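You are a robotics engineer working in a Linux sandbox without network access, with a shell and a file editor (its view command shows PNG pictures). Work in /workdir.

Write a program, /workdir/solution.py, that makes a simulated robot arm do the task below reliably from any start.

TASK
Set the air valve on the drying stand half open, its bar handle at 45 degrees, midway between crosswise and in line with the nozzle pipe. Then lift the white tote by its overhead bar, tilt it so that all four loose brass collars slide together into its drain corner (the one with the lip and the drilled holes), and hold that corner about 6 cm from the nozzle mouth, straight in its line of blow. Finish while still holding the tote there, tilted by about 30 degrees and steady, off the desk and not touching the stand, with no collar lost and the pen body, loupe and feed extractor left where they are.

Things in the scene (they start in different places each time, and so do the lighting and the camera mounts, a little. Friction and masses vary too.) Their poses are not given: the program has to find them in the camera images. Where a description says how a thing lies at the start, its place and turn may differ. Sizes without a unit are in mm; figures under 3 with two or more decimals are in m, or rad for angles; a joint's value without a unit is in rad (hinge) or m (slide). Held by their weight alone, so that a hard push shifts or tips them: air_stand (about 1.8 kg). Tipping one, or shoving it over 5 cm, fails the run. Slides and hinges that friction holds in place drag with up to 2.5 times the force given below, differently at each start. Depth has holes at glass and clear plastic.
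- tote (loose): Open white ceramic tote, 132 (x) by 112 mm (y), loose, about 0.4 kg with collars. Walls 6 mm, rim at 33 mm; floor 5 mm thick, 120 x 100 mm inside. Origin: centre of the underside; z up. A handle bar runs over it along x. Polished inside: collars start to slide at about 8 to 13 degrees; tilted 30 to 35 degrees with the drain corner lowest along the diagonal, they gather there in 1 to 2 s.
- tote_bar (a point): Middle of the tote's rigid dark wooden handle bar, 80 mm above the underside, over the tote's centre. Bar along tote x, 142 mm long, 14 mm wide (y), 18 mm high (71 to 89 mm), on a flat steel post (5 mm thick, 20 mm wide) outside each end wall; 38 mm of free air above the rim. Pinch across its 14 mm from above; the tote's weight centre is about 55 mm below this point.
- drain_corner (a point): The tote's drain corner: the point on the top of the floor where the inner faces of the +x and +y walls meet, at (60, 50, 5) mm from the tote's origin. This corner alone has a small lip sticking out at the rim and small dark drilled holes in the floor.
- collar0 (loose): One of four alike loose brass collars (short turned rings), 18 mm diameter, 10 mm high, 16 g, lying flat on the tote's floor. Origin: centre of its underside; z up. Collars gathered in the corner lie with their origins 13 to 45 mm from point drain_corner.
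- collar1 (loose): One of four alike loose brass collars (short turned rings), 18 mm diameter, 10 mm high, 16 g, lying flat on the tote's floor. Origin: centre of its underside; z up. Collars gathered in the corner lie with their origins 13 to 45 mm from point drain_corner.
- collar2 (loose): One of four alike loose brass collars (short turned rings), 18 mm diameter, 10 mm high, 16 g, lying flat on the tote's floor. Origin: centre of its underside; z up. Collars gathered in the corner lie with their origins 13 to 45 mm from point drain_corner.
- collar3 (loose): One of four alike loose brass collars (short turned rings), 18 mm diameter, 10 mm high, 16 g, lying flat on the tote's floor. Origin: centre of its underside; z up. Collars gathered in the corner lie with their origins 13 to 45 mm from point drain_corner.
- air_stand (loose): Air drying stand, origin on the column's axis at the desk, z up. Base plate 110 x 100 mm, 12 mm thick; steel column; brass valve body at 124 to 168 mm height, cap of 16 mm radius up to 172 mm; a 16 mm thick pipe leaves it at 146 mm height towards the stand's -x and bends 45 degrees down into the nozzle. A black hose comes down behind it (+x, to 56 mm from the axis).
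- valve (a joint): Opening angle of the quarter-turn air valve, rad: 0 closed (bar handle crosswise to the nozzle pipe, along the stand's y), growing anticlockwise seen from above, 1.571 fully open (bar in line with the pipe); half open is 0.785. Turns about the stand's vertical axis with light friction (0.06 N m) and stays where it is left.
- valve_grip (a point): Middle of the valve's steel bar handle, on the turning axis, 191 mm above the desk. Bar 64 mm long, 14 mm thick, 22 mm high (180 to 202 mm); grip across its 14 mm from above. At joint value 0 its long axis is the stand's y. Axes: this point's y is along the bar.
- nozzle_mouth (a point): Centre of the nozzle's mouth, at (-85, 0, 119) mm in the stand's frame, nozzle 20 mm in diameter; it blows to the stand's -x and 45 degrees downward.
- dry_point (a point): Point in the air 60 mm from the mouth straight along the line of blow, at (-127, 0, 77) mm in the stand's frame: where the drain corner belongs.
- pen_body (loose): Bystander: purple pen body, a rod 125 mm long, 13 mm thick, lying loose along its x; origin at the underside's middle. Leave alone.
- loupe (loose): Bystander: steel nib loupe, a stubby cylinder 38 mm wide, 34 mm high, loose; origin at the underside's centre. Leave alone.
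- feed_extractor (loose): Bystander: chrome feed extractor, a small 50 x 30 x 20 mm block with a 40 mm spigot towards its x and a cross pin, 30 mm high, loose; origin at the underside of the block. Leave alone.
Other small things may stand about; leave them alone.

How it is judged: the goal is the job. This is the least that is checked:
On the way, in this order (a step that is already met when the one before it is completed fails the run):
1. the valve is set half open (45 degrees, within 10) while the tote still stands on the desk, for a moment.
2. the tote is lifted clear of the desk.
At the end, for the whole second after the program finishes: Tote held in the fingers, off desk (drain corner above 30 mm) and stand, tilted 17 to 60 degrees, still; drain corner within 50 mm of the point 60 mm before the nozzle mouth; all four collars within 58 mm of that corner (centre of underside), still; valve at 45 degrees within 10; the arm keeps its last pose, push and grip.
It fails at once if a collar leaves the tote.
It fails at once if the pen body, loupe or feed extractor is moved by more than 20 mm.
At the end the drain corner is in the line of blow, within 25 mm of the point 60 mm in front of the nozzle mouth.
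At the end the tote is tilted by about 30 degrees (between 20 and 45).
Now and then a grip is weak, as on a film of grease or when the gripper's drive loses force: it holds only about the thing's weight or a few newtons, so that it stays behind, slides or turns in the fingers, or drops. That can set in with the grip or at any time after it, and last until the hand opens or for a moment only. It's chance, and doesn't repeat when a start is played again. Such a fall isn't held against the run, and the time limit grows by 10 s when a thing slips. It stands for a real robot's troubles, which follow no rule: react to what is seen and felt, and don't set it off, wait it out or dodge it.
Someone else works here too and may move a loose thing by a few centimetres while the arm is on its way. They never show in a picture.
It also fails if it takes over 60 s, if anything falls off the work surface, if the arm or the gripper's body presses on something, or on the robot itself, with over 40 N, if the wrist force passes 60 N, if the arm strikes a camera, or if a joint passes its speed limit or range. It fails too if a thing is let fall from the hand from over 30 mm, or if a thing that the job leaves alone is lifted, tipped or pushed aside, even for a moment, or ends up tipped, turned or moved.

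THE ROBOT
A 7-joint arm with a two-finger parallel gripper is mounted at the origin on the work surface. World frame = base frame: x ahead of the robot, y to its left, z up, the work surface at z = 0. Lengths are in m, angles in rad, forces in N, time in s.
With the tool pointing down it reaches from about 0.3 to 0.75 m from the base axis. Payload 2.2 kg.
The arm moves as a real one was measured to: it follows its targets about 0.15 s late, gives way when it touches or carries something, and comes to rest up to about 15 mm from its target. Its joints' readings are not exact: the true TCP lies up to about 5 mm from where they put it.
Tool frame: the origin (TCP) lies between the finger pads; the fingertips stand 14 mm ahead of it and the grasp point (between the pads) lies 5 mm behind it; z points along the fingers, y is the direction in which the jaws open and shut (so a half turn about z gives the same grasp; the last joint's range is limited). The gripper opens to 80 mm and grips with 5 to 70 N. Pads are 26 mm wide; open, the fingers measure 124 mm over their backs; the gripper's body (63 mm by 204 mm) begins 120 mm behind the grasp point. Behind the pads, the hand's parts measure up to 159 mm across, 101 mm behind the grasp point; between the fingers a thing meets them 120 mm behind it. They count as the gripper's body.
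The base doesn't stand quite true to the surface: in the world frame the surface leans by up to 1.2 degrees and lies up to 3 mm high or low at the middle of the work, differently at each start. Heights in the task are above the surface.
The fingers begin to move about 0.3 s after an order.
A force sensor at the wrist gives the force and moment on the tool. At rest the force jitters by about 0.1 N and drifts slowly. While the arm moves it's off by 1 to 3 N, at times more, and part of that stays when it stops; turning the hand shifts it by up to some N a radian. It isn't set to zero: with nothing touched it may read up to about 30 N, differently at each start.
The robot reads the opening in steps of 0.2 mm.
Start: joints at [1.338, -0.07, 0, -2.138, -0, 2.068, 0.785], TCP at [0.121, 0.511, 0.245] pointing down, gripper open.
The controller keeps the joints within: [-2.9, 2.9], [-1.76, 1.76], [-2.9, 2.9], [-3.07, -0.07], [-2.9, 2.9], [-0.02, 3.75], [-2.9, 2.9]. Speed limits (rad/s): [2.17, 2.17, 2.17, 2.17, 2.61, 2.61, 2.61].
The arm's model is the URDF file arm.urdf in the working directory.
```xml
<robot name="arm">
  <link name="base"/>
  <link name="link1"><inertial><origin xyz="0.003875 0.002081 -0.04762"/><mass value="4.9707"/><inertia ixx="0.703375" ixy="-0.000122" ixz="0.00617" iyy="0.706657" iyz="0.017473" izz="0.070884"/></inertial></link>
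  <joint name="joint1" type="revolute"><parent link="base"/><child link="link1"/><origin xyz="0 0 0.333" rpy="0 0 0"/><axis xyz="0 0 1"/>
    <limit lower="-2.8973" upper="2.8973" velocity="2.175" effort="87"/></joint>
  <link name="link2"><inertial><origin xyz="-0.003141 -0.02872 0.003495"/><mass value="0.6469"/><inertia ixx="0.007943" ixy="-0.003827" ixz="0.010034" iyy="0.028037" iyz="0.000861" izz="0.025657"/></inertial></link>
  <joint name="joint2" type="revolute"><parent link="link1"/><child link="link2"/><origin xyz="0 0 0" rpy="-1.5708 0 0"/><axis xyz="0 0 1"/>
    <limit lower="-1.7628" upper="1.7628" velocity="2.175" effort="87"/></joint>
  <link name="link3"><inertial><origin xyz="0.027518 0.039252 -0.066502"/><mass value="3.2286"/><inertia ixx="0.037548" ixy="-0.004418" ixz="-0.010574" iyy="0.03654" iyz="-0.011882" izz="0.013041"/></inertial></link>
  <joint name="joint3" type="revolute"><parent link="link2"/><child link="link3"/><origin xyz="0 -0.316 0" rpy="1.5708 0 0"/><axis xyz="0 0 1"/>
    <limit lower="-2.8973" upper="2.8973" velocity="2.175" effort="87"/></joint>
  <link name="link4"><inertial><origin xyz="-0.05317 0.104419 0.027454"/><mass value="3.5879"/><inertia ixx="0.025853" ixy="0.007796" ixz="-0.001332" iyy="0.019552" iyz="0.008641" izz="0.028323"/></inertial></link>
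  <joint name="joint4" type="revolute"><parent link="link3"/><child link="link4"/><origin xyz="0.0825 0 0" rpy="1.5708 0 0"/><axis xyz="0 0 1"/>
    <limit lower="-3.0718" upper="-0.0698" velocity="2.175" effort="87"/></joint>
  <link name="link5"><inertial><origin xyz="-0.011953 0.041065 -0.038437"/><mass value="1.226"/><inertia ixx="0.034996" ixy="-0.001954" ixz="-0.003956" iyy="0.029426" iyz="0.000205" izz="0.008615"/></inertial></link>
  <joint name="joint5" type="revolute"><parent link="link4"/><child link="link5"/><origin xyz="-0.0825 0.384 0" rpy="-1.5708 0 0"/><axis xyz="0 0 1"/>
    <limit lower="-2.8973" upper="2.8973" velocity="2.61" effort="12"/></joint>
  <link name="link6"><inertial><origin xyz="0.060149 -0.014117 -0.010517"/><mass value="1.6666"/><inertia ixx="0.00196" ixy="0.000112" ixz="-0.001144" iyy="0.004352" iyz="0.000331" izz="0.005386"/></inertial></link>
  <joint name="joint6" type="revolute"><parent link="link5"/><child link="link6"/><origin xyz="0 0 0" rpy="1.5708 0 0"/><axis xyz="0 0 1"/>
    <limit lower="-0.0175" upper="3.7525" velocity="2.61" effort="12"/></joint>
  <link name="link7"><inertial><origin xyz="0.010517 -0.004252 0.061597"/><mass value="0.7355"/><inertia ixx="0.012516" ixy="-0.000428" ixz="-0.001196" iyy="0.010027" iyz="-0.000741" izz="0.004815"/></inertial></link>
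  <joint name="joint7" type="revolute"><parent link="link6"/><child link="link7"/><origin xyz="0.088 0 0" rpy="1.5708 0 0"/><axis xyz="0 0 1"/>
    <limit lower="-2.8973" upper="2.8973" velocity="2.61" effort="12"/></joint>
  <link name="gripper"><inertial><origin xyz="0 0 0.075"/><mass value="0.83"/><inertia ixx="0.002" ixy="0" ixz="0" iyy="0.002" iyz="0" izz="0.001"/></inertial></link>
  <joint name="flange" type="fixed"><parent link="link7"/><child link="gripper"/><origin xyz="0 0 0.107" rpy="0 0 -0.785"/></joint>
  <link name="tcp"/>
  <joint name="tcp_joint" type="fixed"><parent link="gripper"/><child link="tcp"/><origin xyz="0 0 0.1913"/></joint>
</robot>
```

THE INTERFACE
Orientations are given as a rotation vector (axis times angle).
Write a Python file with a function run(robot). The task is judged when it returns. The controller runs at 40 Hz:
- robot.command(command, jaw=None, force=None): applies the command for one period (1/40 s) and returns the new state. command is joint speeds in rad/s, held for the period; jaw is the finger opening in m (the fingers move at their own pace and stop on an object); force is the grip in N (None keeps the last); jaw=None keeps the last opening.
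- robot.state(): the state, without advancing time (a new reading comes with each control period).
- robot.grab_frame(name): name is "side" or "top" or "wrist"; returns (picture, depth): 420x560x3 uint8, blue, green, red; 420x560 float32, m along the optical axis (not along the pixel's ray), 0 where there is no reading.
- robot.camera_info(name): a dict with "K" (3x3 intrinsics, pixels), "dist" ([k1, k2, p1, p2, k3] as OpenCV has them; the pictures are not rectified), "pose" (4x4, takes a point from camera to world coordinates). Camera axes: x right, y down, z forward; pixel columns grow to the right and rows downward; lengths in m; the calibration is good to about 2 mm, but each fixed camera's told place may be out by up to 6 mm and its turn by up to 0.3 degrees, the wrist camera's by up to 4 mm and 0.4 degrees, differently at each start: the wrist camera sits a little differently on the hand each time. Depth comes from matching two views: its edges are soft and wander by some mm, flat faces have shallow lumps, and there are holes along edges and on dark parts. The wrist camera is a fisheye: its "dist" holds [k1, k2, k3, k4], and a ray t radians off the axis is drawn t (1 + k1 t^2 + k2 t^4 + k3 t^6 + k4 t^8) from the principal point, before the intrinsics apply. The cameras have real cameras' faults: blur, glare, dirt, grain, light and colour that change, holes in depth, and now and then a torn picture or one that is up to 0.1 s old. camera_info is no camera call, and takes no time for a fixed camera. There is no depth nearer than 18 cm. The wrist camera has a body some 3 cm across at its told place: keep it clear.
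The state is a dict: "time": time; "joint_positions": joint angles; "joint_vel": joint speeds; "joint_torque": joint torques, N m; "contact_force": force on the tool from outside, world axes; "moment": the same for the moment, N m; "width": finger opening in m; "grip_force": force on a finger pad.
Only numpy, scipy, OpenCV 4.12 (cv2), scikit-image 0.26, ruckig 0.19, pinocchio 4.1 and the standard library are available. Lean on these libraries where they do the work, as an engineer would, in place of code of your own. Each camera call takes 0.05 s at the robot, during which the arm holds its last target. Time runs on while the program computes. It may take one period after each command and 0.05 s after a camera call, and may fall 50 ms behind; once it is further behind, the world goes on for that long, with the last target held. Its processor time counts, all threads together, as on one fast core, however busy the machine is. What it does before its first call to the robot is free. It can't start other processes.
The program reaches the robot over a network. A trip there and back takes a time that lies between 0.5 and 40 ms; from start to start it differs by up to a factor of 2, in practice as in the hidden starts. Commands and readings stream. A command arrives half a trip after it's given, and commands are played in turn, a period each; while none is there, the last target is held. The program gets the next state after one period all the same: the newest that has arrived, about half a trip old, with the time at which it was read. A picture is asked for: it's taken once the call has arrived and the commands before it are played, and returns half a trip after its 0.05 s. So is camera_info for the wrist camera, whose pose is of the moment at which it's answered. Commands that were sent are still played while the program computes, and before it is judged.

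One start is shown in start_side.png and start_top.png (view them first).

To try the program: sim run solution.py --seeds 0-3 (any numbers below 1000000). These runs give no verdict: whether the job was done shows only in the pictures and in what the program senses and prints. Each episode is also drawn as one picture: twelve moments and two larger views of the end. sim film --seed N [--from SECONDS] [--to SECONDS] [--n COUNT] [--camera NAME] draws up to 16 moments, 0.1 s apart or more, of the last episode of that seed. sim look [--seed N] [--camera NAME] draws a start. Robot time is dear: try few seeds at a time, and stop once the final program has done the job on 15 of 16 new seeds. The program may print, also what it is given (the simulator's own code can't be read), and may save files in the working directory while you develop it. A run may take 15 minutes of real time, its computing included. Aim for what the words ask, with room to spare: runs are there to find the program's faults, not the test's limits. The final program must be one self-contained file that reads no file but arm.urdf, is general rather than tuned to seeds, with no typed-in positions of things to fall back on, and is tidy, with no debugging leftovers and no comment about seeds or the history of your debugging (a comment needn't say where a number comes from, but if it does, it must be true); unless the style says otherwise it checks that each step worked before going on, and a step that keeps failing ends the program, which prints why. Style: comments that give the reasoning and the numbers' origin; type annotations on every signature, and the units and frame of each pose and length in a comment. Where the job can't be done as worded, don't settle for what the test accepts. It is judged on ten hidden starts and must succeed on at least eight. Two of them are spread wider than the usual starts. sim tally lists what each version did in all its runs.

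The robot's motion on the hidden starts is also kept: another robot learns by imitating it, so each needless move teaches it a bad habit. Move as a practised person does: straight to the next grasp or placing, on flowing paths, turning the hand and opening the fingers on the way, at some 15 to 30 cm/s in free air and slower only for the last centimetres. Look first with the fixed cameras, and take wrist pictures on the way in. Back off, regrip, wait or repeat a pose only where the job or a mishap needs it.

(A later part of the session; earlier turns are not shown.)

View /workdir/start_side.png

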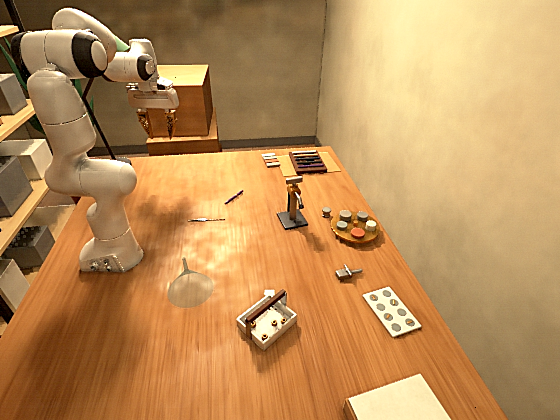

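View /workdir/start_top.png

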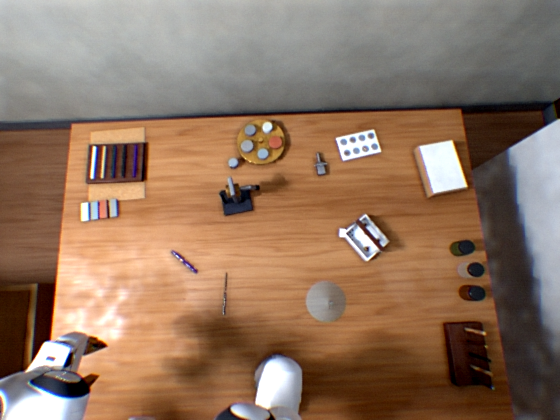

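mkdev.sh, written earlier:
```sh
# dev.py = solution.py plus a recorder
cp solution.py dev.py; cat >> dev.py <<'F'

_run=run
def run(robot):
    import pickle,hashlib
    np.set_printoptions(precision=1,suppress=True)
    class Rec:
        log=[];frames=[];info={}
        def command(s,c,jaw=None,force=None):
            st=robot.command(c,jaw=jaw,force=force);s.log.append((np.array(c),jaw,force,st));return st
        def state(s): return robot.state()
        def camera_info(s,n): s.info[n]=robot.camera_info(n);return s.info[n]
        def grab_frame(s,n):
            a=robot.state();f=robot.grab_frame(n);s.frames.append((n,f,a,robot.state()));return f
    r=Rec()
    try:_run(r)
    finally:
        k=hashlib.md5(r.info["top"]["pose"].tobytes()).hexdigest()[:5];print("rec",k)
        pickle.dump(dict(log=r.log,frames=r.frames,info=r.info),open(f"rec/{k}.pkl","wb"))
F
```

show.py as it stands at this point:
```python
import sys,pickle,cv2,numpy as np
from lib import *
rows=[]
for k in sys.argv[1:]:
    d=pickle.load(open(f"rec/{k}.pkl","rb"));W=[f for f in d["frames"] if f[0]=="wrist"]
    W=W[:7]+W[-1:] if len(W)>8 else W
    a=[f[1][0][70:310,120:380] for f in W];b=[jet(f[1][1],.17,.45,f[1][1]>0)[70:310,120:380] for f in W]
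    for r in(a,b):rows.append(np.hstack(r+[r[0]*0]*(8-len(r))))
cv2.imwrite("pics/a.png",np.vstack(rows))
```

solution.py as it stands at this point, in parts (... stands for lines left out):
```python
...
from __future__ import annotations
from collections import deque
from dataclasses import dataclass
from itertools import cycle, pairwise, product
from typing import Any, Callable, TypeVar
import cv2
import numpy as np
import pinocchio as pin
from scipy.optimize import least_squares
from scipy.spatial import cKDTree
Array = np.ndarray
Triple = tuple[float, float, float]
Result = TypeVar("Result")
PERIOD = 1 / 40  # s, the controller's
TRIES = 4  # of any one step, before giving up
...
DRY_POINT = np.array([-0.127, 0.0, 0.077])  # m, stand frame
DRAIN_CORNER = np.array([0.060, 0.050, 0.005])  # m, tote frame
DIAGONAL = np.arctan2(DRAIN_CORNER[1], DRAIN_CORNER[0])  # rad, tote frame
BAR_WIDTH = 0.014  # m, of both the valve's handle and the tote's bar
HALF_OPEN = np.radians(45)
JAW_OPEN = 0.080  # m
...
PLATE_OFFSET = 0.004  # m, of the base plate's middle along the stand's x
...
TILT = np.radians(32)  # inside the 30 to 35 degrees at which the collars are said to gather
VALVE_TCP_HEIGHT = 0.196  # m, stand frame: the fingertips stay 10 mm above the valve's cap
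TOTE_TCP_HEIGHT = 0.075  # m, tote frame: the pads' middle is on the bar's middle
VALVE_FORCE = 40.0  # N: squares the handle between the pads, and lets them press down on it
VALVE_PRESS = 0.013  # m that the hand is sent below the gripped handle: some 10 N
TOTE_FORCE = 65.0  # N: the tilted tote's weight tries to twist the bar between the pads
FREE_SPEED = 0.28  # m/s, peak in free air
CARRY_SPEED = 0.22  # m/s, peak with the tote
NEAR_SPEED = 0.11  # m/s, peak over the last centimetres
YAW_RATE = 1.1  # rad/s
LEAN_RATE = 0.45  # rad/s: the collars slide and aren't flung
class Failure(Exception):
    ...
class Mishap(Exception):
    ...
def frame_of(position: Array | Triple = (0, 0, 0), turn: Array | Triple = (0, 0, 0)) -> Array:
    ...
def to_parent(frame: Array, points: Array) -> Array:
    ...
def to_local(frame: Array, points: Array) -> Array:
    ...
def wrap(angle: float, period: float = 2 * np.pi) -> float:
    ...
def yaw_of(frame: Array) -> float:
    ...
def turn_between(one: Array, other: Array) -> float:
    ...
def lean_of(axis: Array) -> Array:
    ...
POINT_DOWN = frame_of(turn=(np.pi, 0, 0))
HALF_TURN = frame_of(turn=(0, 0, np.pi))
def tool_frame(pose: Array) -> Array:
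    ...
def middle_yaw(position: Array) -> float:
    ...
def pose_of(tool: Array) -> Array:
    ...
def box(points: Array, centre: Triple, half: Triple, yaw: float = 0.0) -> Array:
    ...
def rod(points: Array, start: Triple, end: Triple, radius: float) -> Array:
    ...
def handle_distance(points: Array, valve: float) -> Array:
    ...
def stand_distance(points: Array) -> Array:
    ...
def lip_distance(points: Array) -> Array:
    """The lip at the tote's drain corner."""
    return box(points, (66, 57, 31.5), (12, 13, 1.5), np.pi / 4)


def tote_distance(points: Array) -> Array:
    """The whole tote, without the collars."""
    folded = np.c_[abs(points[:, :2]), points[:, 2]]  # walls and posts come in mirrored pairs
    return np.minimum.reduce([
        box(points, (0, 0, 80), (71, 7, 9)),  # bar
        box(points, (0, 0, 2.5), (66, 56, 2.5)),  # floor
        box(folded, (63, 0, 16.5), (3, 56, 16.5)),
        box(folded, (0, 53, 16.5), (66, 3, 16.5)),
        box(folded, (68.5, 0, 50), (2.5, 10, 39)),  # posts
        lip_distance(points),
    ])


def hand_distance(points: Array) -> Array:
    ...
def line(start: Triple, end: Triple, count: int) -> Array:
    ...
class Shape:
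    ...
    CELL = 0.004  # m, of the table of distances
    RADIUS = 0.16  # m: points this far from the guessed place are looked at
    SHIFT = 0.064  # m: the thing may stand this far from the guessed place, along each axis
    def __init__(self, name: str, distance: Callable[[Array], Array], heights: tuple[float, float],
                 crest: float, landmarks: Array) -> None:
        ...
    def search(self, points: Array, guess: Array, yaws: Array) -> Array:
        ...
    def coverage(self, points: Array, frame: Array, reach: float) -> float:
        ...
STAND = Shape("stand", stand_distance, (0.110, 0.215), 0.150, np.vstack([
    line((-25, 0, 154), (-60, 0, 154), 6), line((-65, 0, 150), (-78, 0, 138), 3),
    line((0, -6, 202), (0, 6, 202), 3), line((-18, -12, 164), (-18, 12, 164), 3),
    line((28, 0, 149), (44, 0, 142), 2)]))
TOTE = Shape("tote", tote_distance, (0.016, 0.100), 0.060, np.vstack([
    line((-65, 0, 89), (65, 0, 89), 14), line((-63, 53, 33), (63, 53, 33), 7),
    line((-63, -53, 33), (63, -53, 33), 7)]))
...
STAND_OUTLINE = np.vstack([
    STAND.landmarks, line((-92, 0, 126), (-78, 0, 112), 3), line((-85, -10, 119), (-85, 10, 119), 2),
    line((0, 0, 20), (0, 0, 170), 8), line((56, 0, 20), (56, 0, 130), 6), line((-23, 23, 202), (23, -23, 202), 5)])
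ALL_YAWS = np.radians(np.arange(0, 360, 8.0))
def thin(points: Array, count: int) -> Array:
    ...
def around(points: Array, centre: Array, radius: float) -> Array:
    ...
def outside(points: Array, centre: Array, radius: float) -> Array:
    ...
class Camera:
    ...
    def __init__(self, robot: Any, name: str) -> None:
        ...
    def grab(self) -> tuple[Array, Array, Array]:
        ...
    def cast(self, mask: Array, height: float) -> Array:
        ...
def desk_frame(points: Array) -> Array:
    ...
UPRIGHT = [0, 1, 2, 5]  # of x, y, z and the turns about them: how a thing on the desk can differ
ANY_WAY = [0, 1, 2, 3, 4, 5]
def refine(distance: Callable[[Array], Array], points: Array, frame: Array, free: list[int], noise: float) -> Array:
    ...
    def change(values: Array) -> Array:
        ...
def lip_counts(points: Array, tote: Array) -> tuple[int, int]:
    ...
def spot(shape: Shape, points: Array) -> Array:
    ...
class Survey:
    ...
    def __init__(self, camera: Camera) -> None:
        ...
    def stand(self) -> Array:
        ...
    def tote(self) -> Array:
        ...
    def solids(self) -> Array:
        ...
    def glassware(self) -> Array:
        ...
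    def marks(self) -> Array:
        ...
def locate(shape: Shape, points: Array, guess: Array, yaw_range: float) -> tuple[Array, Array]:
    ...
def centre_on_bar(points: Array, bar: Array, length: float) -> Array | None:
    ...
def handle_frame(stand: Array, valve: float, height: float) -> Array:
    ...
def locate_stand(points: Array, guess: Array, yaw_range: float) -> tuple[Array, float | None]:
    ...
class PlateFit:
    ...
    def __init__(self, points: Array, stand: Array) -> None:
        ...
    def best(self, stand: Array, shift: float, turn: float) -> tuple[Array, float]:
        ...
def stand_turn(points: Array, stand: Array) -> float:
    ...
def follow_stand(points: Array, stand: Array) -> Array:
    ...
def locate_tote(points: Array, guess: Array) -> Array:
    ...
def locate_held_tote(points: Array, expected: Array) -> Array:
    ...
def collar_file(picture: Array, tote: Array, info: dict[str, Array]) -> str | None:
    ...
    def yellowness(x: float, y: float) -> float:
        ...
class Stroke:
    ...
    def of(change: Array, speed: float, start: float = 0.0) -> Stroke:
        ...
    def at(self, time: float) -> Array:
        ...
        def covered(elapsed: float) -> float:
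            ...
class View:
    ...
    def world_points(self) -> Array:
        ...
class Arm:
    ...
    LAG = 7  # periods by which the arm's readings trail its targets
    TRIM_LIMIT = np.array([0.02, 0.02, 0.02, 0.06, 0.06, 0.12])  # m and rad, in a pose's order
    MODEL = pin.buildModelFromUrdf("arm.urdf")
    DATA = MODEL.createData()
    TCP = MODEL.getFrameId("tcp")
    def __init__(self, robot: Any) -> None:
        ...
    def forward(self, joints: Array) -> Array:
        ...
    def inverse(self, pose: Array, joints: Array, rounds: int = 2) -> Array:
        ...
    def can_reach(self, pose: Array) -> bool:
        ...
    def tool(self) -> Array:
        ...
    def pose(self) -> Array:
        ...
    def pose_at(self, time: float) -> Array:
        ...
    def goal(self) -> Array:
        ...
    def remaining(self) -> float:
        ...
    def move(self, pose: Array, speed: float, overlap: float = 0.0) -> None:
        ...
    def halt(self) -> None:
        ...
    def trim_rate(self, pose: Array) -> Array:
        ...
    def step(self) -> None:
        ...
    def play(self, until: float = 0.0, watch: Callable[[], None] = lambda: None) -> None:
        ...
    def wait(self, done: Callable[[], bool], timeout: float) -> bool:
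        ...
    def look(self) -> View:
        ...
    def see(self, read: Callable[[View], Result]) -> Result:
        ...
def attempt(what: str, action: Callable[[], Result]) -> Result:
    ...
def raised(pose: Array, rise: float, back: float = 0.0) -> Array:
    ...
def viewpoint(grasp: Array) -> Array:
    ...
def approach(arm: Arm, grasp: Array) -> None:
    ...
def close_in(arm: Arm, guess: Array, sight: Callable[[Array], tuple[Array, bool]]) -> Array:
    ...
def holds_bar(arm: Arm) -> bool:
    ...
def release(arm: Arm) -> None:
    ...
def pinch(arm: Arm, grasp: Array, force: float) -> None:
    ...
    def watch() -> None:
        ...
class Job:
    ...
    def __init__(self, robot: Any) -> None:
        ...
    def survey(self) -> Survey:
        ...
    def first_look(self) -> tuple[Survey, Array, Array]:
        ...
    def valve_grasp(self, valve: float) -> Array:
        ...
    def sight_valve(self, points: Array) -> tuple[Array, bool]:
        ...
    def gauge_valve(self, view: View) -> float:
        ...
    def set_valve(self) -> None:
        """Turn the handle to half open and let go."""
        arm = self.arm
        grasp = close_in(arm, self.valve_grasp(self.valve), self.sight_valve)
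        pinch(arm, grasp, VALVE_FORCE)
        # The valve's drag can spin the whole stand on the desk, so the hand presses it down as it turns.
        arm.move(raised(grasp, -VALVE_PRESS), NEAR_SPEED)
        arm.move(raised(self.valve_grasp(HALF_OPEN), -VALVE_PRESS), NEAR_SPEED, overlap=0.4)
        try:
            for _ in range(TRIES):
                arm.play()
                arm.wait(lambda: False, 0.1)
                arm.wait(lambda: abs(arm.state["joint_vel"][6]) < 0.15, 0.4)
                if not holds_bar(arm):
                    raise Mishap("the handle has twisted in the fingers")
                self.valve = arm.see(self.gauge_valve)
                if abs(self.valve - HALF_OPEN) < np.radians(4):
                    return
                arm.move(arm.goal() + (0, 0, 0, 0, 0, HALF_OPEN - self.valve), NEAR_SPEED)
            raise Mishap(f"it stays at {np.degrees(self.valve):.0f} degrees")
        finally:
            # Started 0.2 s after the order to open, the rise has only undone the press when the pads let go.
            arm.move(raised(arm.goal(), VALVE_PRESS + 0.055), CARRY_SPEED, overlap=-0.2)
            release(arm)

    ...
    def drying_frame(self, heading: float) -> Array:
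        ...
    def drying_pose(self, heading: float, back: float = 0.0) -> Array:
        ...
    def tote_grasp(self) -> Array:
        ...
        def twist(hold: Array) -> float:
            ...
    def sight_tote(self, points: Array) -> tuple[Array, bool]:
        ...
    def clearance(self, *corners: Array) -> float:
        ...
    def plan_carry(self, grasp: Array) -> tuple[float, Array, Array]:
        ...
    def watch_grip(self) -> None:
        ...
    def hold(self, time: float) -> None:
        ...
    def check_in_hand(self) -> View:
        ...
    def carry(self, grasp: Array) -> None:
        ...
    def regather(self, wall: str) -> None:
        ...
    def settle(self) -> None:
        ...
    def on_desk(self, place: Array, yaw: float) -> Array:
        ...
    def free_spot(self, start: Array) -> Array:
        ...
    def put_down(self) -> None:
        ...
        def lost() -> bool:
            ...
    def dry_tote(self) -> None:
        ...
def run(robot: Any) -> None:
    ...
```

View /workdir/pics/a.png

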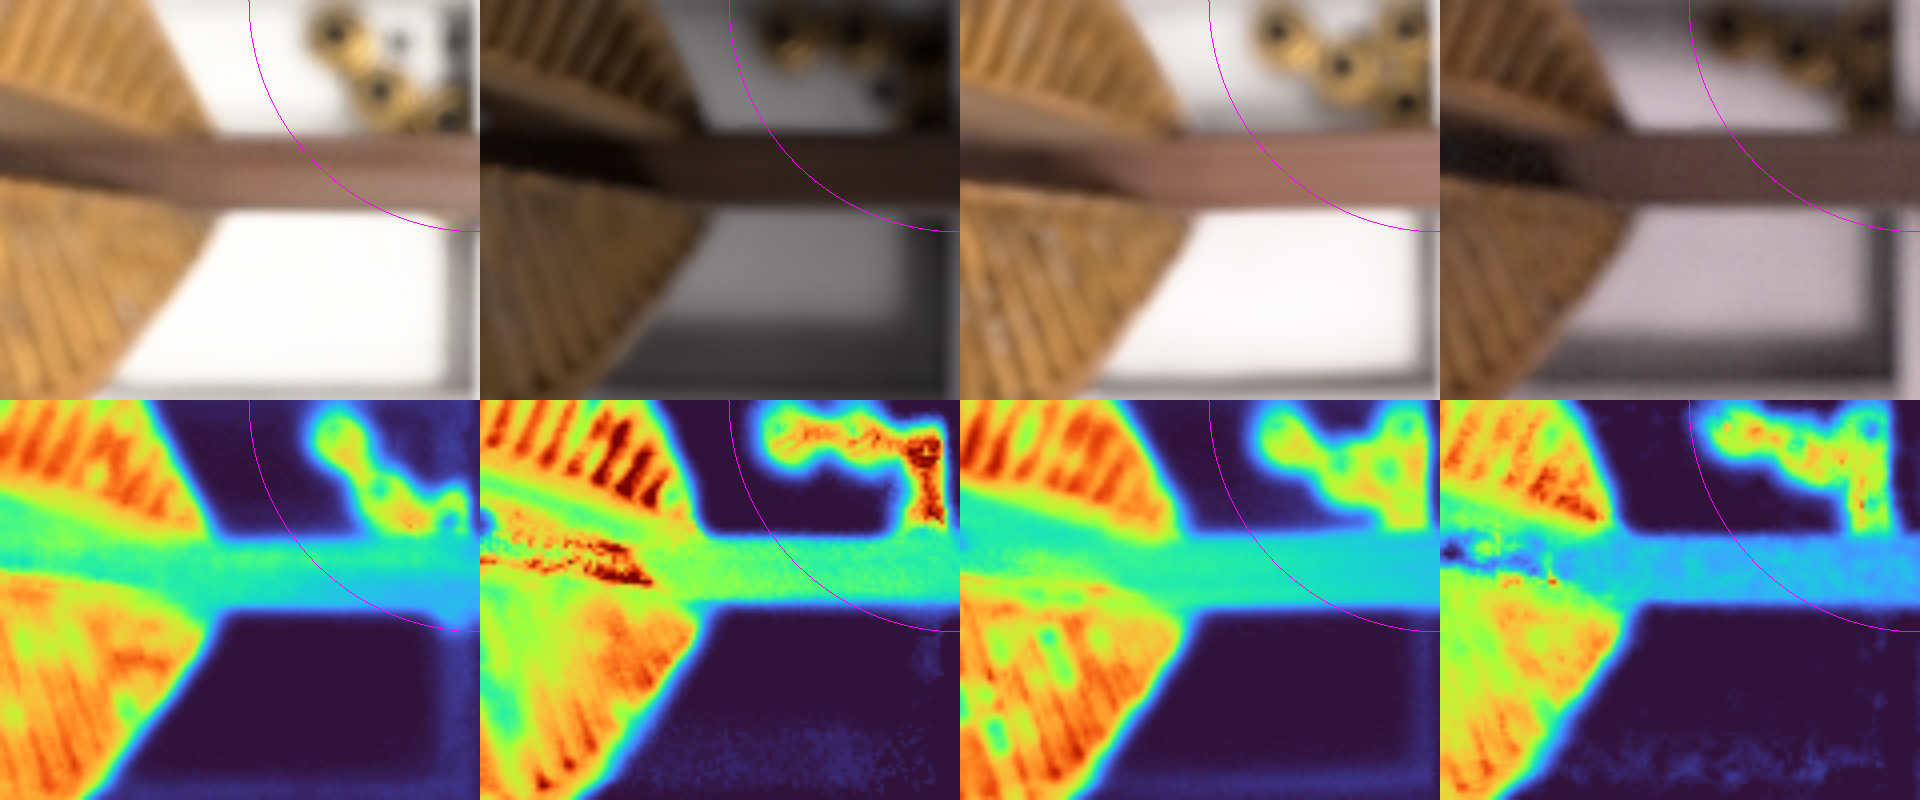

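```bash
cd /workdir; cat > t9.py <<'E'
exec(open("t5.py").read().split("ims=[]")[0])
import pinocchio as pin
G=np.linalg.inv(S.frame_of((0,0,.075))@S.POINT_DOWN)
for k in sys.argv[1:]:
    d=pickle.load(open(f"rec/{k}.pkl","rb"));r=R(d);arm=S.Arm(r)
    for f in d["frames"][1:]:
        if abs(f[2]["grip_force"]-65)>5: continue
        r.f=f[1];pic,_,P=arm.camera.grab();P=S.to_parent(arm.mount,P);t=time.process_time();h=S.locate_held_tote(P,G);t=time.process_time()-t
        print(k,S.to_parent(h,np.array([0,0,.075]))*1e3,np.degrees(pin.log3(h[:3,:3]@G[:3,:3].T)),np.sum(abs(S.tote_distance(S.to_local(h,P)))<.003),np.sum(abs(S.tote_distance(S.to_local(h,P)))<.001),round(t,3))
E
OMP_NUM_THREADS=1 python t9.py 39e71 7ca07 27a28 6f846; python show.py 6f846 27a28
```

View /workdir/pics/a.png

```text
39e71 [-5.8  0.4  1.4] [-0.1 -0.4  1. ] 4556 3750 0.073
39e71 [-3.7  1.   1.4] [ 0.  -0.4  0.4] 4507 3828 0.071
39e71 [-3.   0.9  1.3] [ 0.  -0.5 -0. ] 4459 3748 0.072
7ca07 [-2.8 -0.6  2. ] [ 0.  -0.6 -0.3] 4515 3781 0.079
7ca07 [-2.8 -0.4  2. ] [ 0.1 -0.6  0. ] 4469 3654 0.088
7ca07 [-2.3 -0.1  1.9] [ 0.2 -0.7 -0.9] 4427 3641 0.076
27a28 [-4.   2.   0.7] [-0.4 -0.7  0.4] 4474 3719 0.071
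27a28 [-5.5  1.9  0.7] [-0.4 -0.5  0.6] 4381 3679 0.058
27a28 [-4.1  1.9  0.7] [-0.3 -0.6  1.1] 4378 3598 0.072
6f846 [-2.9  0.7  1.7] [ 0.3 -0.5  0.8] 4728 3943 0.078
6f846 [-1.9 -0.7  1.7] [-2.5  4.3  0.2] 4494 2118 0.097
6f846 [-1.7 -0.4  1.5] [-2.1  4.2  0. ] 4513 2084 0.089
```

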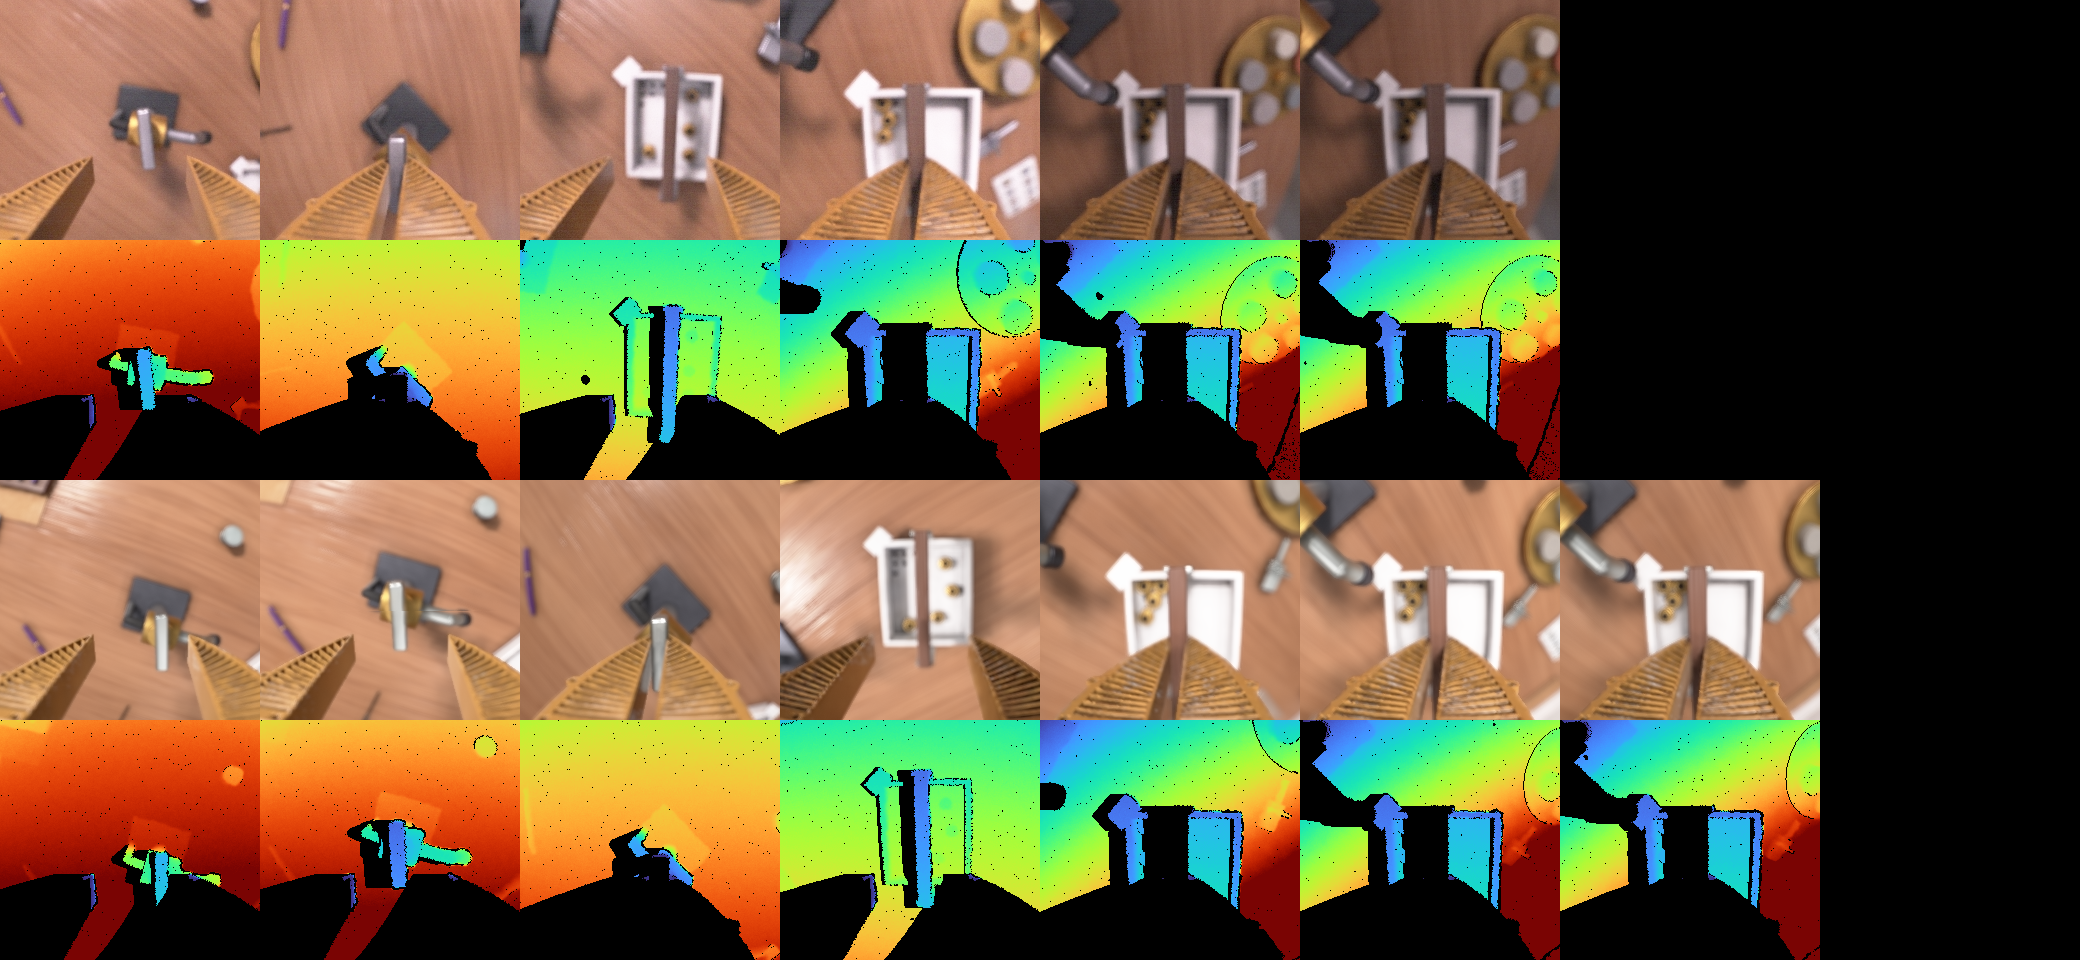

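```bash
cd /workdir; python - <<'E'
exec(open("ed.py").read())
rep("box(points, (0, 0, 2.5), (66, 56, 2.5)),  # floor","box(points, (0, 0, 5), (66, 56, 0)),  # the floor's top only, or points might fit its underside")
rep("box(points, (66, 57, 31.5), (12, 13, 1.5), np.pi / 4)","box(points, (66, 57, 33), (12, 13, 0), np.pi / 4)")
rep('"""The lip at the','"""The top of the lip at the')
rep('''            # Started 0.2 s after the order to open, the rise has only undone the press when the pads let go.
            arm.move(raised(arm.goal(), VALVE_PRESS + 0.055), CARRY_SPEED, overlap=-0.2)
''','''            # The press is undone while the fingers are slow to stir, and the rise gathers pace as they part.
            arm.move(raised(arm.goal(), VALVE_PRESS), CARRY_SPEED)
            arm.move(raised(arm.goal(), 0.055), CARRY_SPEED, overlap=0.12)
''')
save()
E
OMP_NUM_THREADS=1 python t9.py 39e71 7ca07 27a28 6f846; sh mkdev.sh; sim run dev.py --seeds 20-27 | grep -v drawn
```

```text
39e71 [-5.8  0.5  1.4] [-0.1 -0.4  1. ] 4556 3726 0.079
39e71 [-3.7  1.   1.4] [ 0.  -0.4  0.3] 4506 3826 0.085
39e71 [-2.5  0.9  1.3] [-0.  -0.5 -0.1] 4460 3744 0.081
7ca07 [-3.  -0.7  2. ] [-0.  -0.7 -0.1] 4515 3770 0.082
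7ca07 [-2.5 -0.5  2. ] [ 0.1 -0.6  0.1] 4465 3659 0.084
7ca07 [-2.1 -0.1  1.9] [ 0.2 -0.7 -0.7] 4427 3631 0.071
27a28 [-4.3  2.1  0.7] [-0.4 -0.7  0.5] 4473 3697 0.064
27a28 [-5.5  1.9  0.7] [-0.4 -0.5  0.7] 4381 3673 0.056
27a28 [-5.4  1.9  0.7] [-0.4 -0.6  0.9] 4380 3589 0.099
6f846 [-2.9  0.7  1.7] [ 0.2 -0.5  0.7] 4730 3926 0.086
6f846 [-3.1  0.9  1.7] [ 0.3 -0.4  0.7] 4533 3692 0.077
6f846 [-2.4  1.1  1.7] [ 0.2 -0.5  0.3] 4527 3728 0.073
seed 20: ran (16.86 s, 0.07 s of it while the program computed)
  peaks (forces smoothed over 0.04 s; joint_speed as a share of its limit): {'wrist_N': 16.38, 'joint_speed': 0.4}; upsets: ['air_stand was moved 26 mm at 2.0 s']
  printed:
    DBG seen 2.6167 [-21.9  16.3  -2.8] [0.3 0.3 3.6] True
    DBG seen 3.375 [0.7 1.2 0.7] [ 0.  -0.1  1. ] True
    DBG at 4.575 [1.  0.1 2.6]
    DBG gauge 6.0083 0.12501432347736913 46.161087487431075 [-0.1 -0.1 13.4]
    DBG seen 9.7167 [-1.7  4.6 -3.7] [0.3 0.2 2.1] True
    DBG at 10.9667 [-0.6  0.1  3. ]
    DBG plan 0.027410225358190016 0.0 0.07 0.04
    DBG held 13.9667 [-2.5 -0.2  1.8] 1.0206302314065772
    DBG foot 0.003 0.008 [-4.8 -1.2]
    DBG held 15.1167 [-1.5 -0.1  1.8] 0.7604305100216037
    DBG end 1.7814656015965018 31.746273006833476 None
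    DBG held 15.55 [-2.2 -0.4  1.8] 1.2152910817474836
    DBG end 0.5853053671812513 31.98118533459965 None
    Done: valve at 46 degrees, tote tilted by 32, drain corner 1 mm from the dry point, as far as the cameras tell.
    rec 78007
seed 21: ran (15.64 s, 0.12 s of it while the program computed)
  peaks (forces smoothed over 0.04 s; joint_speed as a share of its limit): {'wrist_N': 10.81, 'joint_speed': 0.42}
  printed:
    DBG seen 2.65 [ -3.  -10.8  -3.6] [-0.7  0.1 -6.1] True
    DBG at 3.9 [ 2.1  1.  -1.8]
    DBG gauge 5.5167 -0.6964059521094159 47.31495917548062 [-2.  -1.6 10. ]
    DBG seen 8.8583 [-10.1  -9.9   4.3] [-0.6  0.   4.3] True
    DBG at 10.0583 [4.  1.2 1.7]
    DBG plan 0.027431216530775925 0.0 0.07 0.04
    DBG held 12.6833 [-4.   0.2  2.5] 0.6425625434023629
    DBG foot 0.046 0.014 [-6.8  4.8]
    DBG held 13.8833 [-5.5 -0.   2.4] 1.0892144157049588
    DBG end 5.0296087053427945 32.38895156797385 None
    DBG held 14.325 [-4.7  0.1  2.4] 0.8310280968338625
    DBG end 1.6304349900828916 32.36759282024525 None
    Done: valve at 47 degrees, tote tilted by 32, drain corner 2 mm from the dry point, as far as the cameras tell.
    rec eeab3
seed 22: ran (15.29 s, 0.07 s of it while the program computed)
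  peaks (forces smoothed over 0.04 s; joint_speed as a share of its limit): {'wrist_N': 10.24, 'joint_speed': 0.4}
  printed:
    DBG seen 2.7167 [ 0.1 -3.7 -0.1] [-0.   0.1 10.3] True
    DBG at 3.9167 [1.1 0.6 0.9]
    DBG gauge 5.3833 -0.46872945260489873 46.92040873503162 [-0.2 -1.5  9.6]
    DBG seen 8.5167 [-2.1  2.9  2.1] [-0.   0.   1.9] True
    DBG at 9.7167 [ 2.3 -0.1  1.9]
    DBG plan 0.027668546055274617 0.0 0.07 0.04
    DBG held 12.35 [-2.6  0.6  2.5] 0.4896806285661395
    DBG foot 0.029 0.019 [-3.8 -3.2]
    DBG held 13.5417 [-2.4  0.3  2.7] 1.2348183334856675
    DBG end 5.751506221537489 31.689122063844174 None
    DBG held 13.975 [-3.4  0.4  2.6] 0.49008262302173955
    DBG end 2.3565901733988537 31.88838996639813 None
    Done: valve at 47 degrees, tote tilted by 32, drain corner 2 mm from the dry point, as far as the cameras tell.
    rec 75e9c
seed 23: ran (15.31 s, 0.06 s of it while the program computed)
  peaks (forces smoothed over 0.04 s; joint_speed as a share of its limit): {'wrist_N': 13.64, 'joint_speed': 0.38}; upsets: ['air_stand was moved 27 mm at 2.1 s']
  printed:
    DBG seen 2.8583 [16.5 19.5  2.2] [-0.2  0.6 15.1] True
    DBG seen 3.6083 [ 0.6 -0.6  0.8] [-0.  -0.1 -2.3] True
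    DBG at 4.8083 [1.7 0.7 0.6]
    DBG gauge 6.2667 1.3751773881048224 44.829110526020386 [-1. -0. 13.]
    DBG seen 9.0 [-5.5  0.4  1. ] [-0.3  0.3  1.4] True
    DBG at 10.175 [ 2.5 -1.5  2.2]
    DBG plan 0.027386213220283076 0.0 0.07 0.04
    DBG held 12.3833 [-5.9 -0.3  2.3] 0.9287977440129044
    DBG foot 0.028 0.009 [-5.  -0.1]
    DBG held 13.5667 [-4.9  0.2  2.3] 0.6776008950529424
    DBG end 3.9593322097047983 31.414929554436384 None
    DBG held 13.9917 [-4.8  0.1  2.3] 0.8336789608300206
    DBG end 3.1645798048939375 31.804578276370336 None
    Done: valve at 45 degrees, tote tilted by 32, drain corner 3 mm from the dry point, as far as the cameras tell.
    rec 728c6
seed 24: ran (16.62 s, 0.07 s of it while the program computed)
  peaks (forces smoothed over 0.04 s; joint_speed as a share of its limit): {'wrist_N': 17.66, 'joint_speed': 0.43}; upsets: ['air_stand was moved 35 mm at 1.8 s']
  printed:
    DBG seen 2.4083 [-28.1 -20.5   2.9] [  0.3   0.1 -12.9] True
    DBG seen 3.1667 [0.7 0.8 0.3] [ 0.1 -0.  -0.7] True
    DBG at 4.3667 [1.3 0.5 1.7]
    DBG gauge 6.05 1.4997922914415283 45.1148699493352 [-0.7 -0.5 14. ]
    DBG seen 9.4583 [  4.5 -10.7   2.6] [ 0.1 -0.3  1.7] True
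    DBG at 10.7083 [ 2.5 -1.2  1. ]
    DBG plan 0.027885511296521583 0.0 0.07 0.04
    DBG held 13.7167 [-5.  -3.9  1.5] 0.5524264171852479
    DBG foot 0.019 0.0 [-8.2 -5.7]
    DBG held 14.875 [-5.6 -4.   1.6] 0.28015890430138407
    DBG end 3.3301772419568247 31.41458690625635 None
    DBG held 15.3083 [-5.5 -3.7  1.6] 0.359446121498274
    DBG end 1.2371525076500878 31.616331104655576 None
    Done: valve at 45 degrees, tote tilted by 32, drain corner 1 mm from the dry point, as far as the cameras tell.
    rec 01c90
seed 25: ran (14.74 s, 0.12 s of it while the program computed)
  peaks (forces smoothed over 0.04 s; joint_speed as a share of its limit): {'wrist_N': 8.37, 'joint_speed': 0.43}
  printed:
    DBG seen 2.925 [-3.1  2.5  8.1] [ 0.3 -0.1 -1.6] True
    DBG at 4.075 [ 2.1 -0.3 -2. ]
    DBG gauge 5.6417 0.2499615271769468 46.381950568424855 [-0.2 -0.9  7.4]
    DBG seen 8.5083 [-4.2  2.3  1.8] [ 0.3 -0.2 -0.3] True
    DBG at 9.7083 [ 1.4 -0.6  0.7]
    DBG plan 0.027748583253184595 0.0 0.07 0.04
    DBG held 11.7583 [-3.7 -3.2  2.4] 0.5033857541074545
    DBG foot 0.026 0.006 [-8.1 -1.9]
    DBG held 12.9333 [-2.4 -3.   2.5] 0.9809039029986754
    DBG end 4.757124129359693 31.532050827452334 None
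    DBG held 13.375 [-1.3 -3.1  2.4] 0.9935410634719135
    DBG end 1.6844147709603403 32.1722421979309 None
    Done: valve at 46 degrees, tote tilted by 32, drain corner 2 mm from the dry point, as far as the cameras tell.
    rec 0ada3
seed 26: ran (15.02 s, 0.07 s of it while the program computed)
  peaks (forces smoothed over 0.04 s; joint_speed as a share of its limit): {'wrist_N': 11.96, 'joint_speed': 0.37}
  printed:
    DBG seen 2.7833 [-0.8 -8.5  6.2] [ 0.2  0.3 18. ] True
    DBG at 3.9333 [0.5 2.8 0.8]
    DBG gauge 5.3 0.07812056470009608 46.568687344743864 [-1.5 -1.3 11.4]
    DBG seen 8.2917 [ 2.4 -0.2  2.7] [-0.   0.1  2.3] True
    DBG at 9.5167 [ 3.9 -2.3  1.2]
    DBG plan 0.027659301943565542 0.0 0.07 0.04
    DBG held 12.0667 [-5.1 -1.8  2.1] 1.336171860672481
    DBG foot 0.013 0.006 [-3.9 -3.1]
    DBG held 13.2667 [-5.5 -1.4  2.1] 1.4832692127055007
    DBG end 2.293548538677257 31.752839579657035 None
    DBG held 13.7083 [-6.4 -1.5  2.2] 1.2174849039943074
    DBG end 4.221149557006479 31.90132716541716 None
    Done: valve at 47 degrees, tote tilted by 32, drain corner 4 mm from the dry point, as far as the cameras tell.
    rec d4668
seed 27: ran (16.61 s, 0.07 s of it while the program computed)
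  peaks (forces smoothed over 0.04 s; joint_speed as a share of its limit): {'wrist_N': 16.67, 'joint_speed': 0.39}; upsets: ['air_stand was moved 32 mm at 2.0 s']
  printed:
    DBG seen 2.75 [-32.4  13.2   3. ] [-0.1 -0.1  2.4] True
    DBG seen 3.5167 [0.8 1.2 0.8] [ 0.  -0.1  0.1] True
    DBG at 4.7417 [0.7 1.  2.3]
    DBG gauge 6.1833 1.2497327021621336 45.339887894044296 [ 0.1  0.3 13.9]
    DBG seen 9.5583 [-9.3  1.2 -3.2] [-0.2  0.1  2.8] True
    DBG at 10.8083 [ 2.1 -1.3  1.9]
    DBG plan 0.027703846797995344 0.0 0.07 0.04
    DBG held 13.6583 [-4.   2.3  1.5] 1.186180236376478
    DBG foot 0.008 0.031 [-7.  -3.8]
    DBG held 14.85 [-3.4  2.2  1.2] 0.6370743578216943
    DBG end 5.420576939816166 31.067262127991654 None
    DBG held 15.2917 [-4.   2.   1.2] 0.8549657001093415
    DBG end 3.106151218027203 31.881082172974082 None
    Done: valve at 45 degrees, tote tilted by 32, drain corner 3 mm from the dry point, as far as the cameras tell.
    rec 9417f
8 run
```

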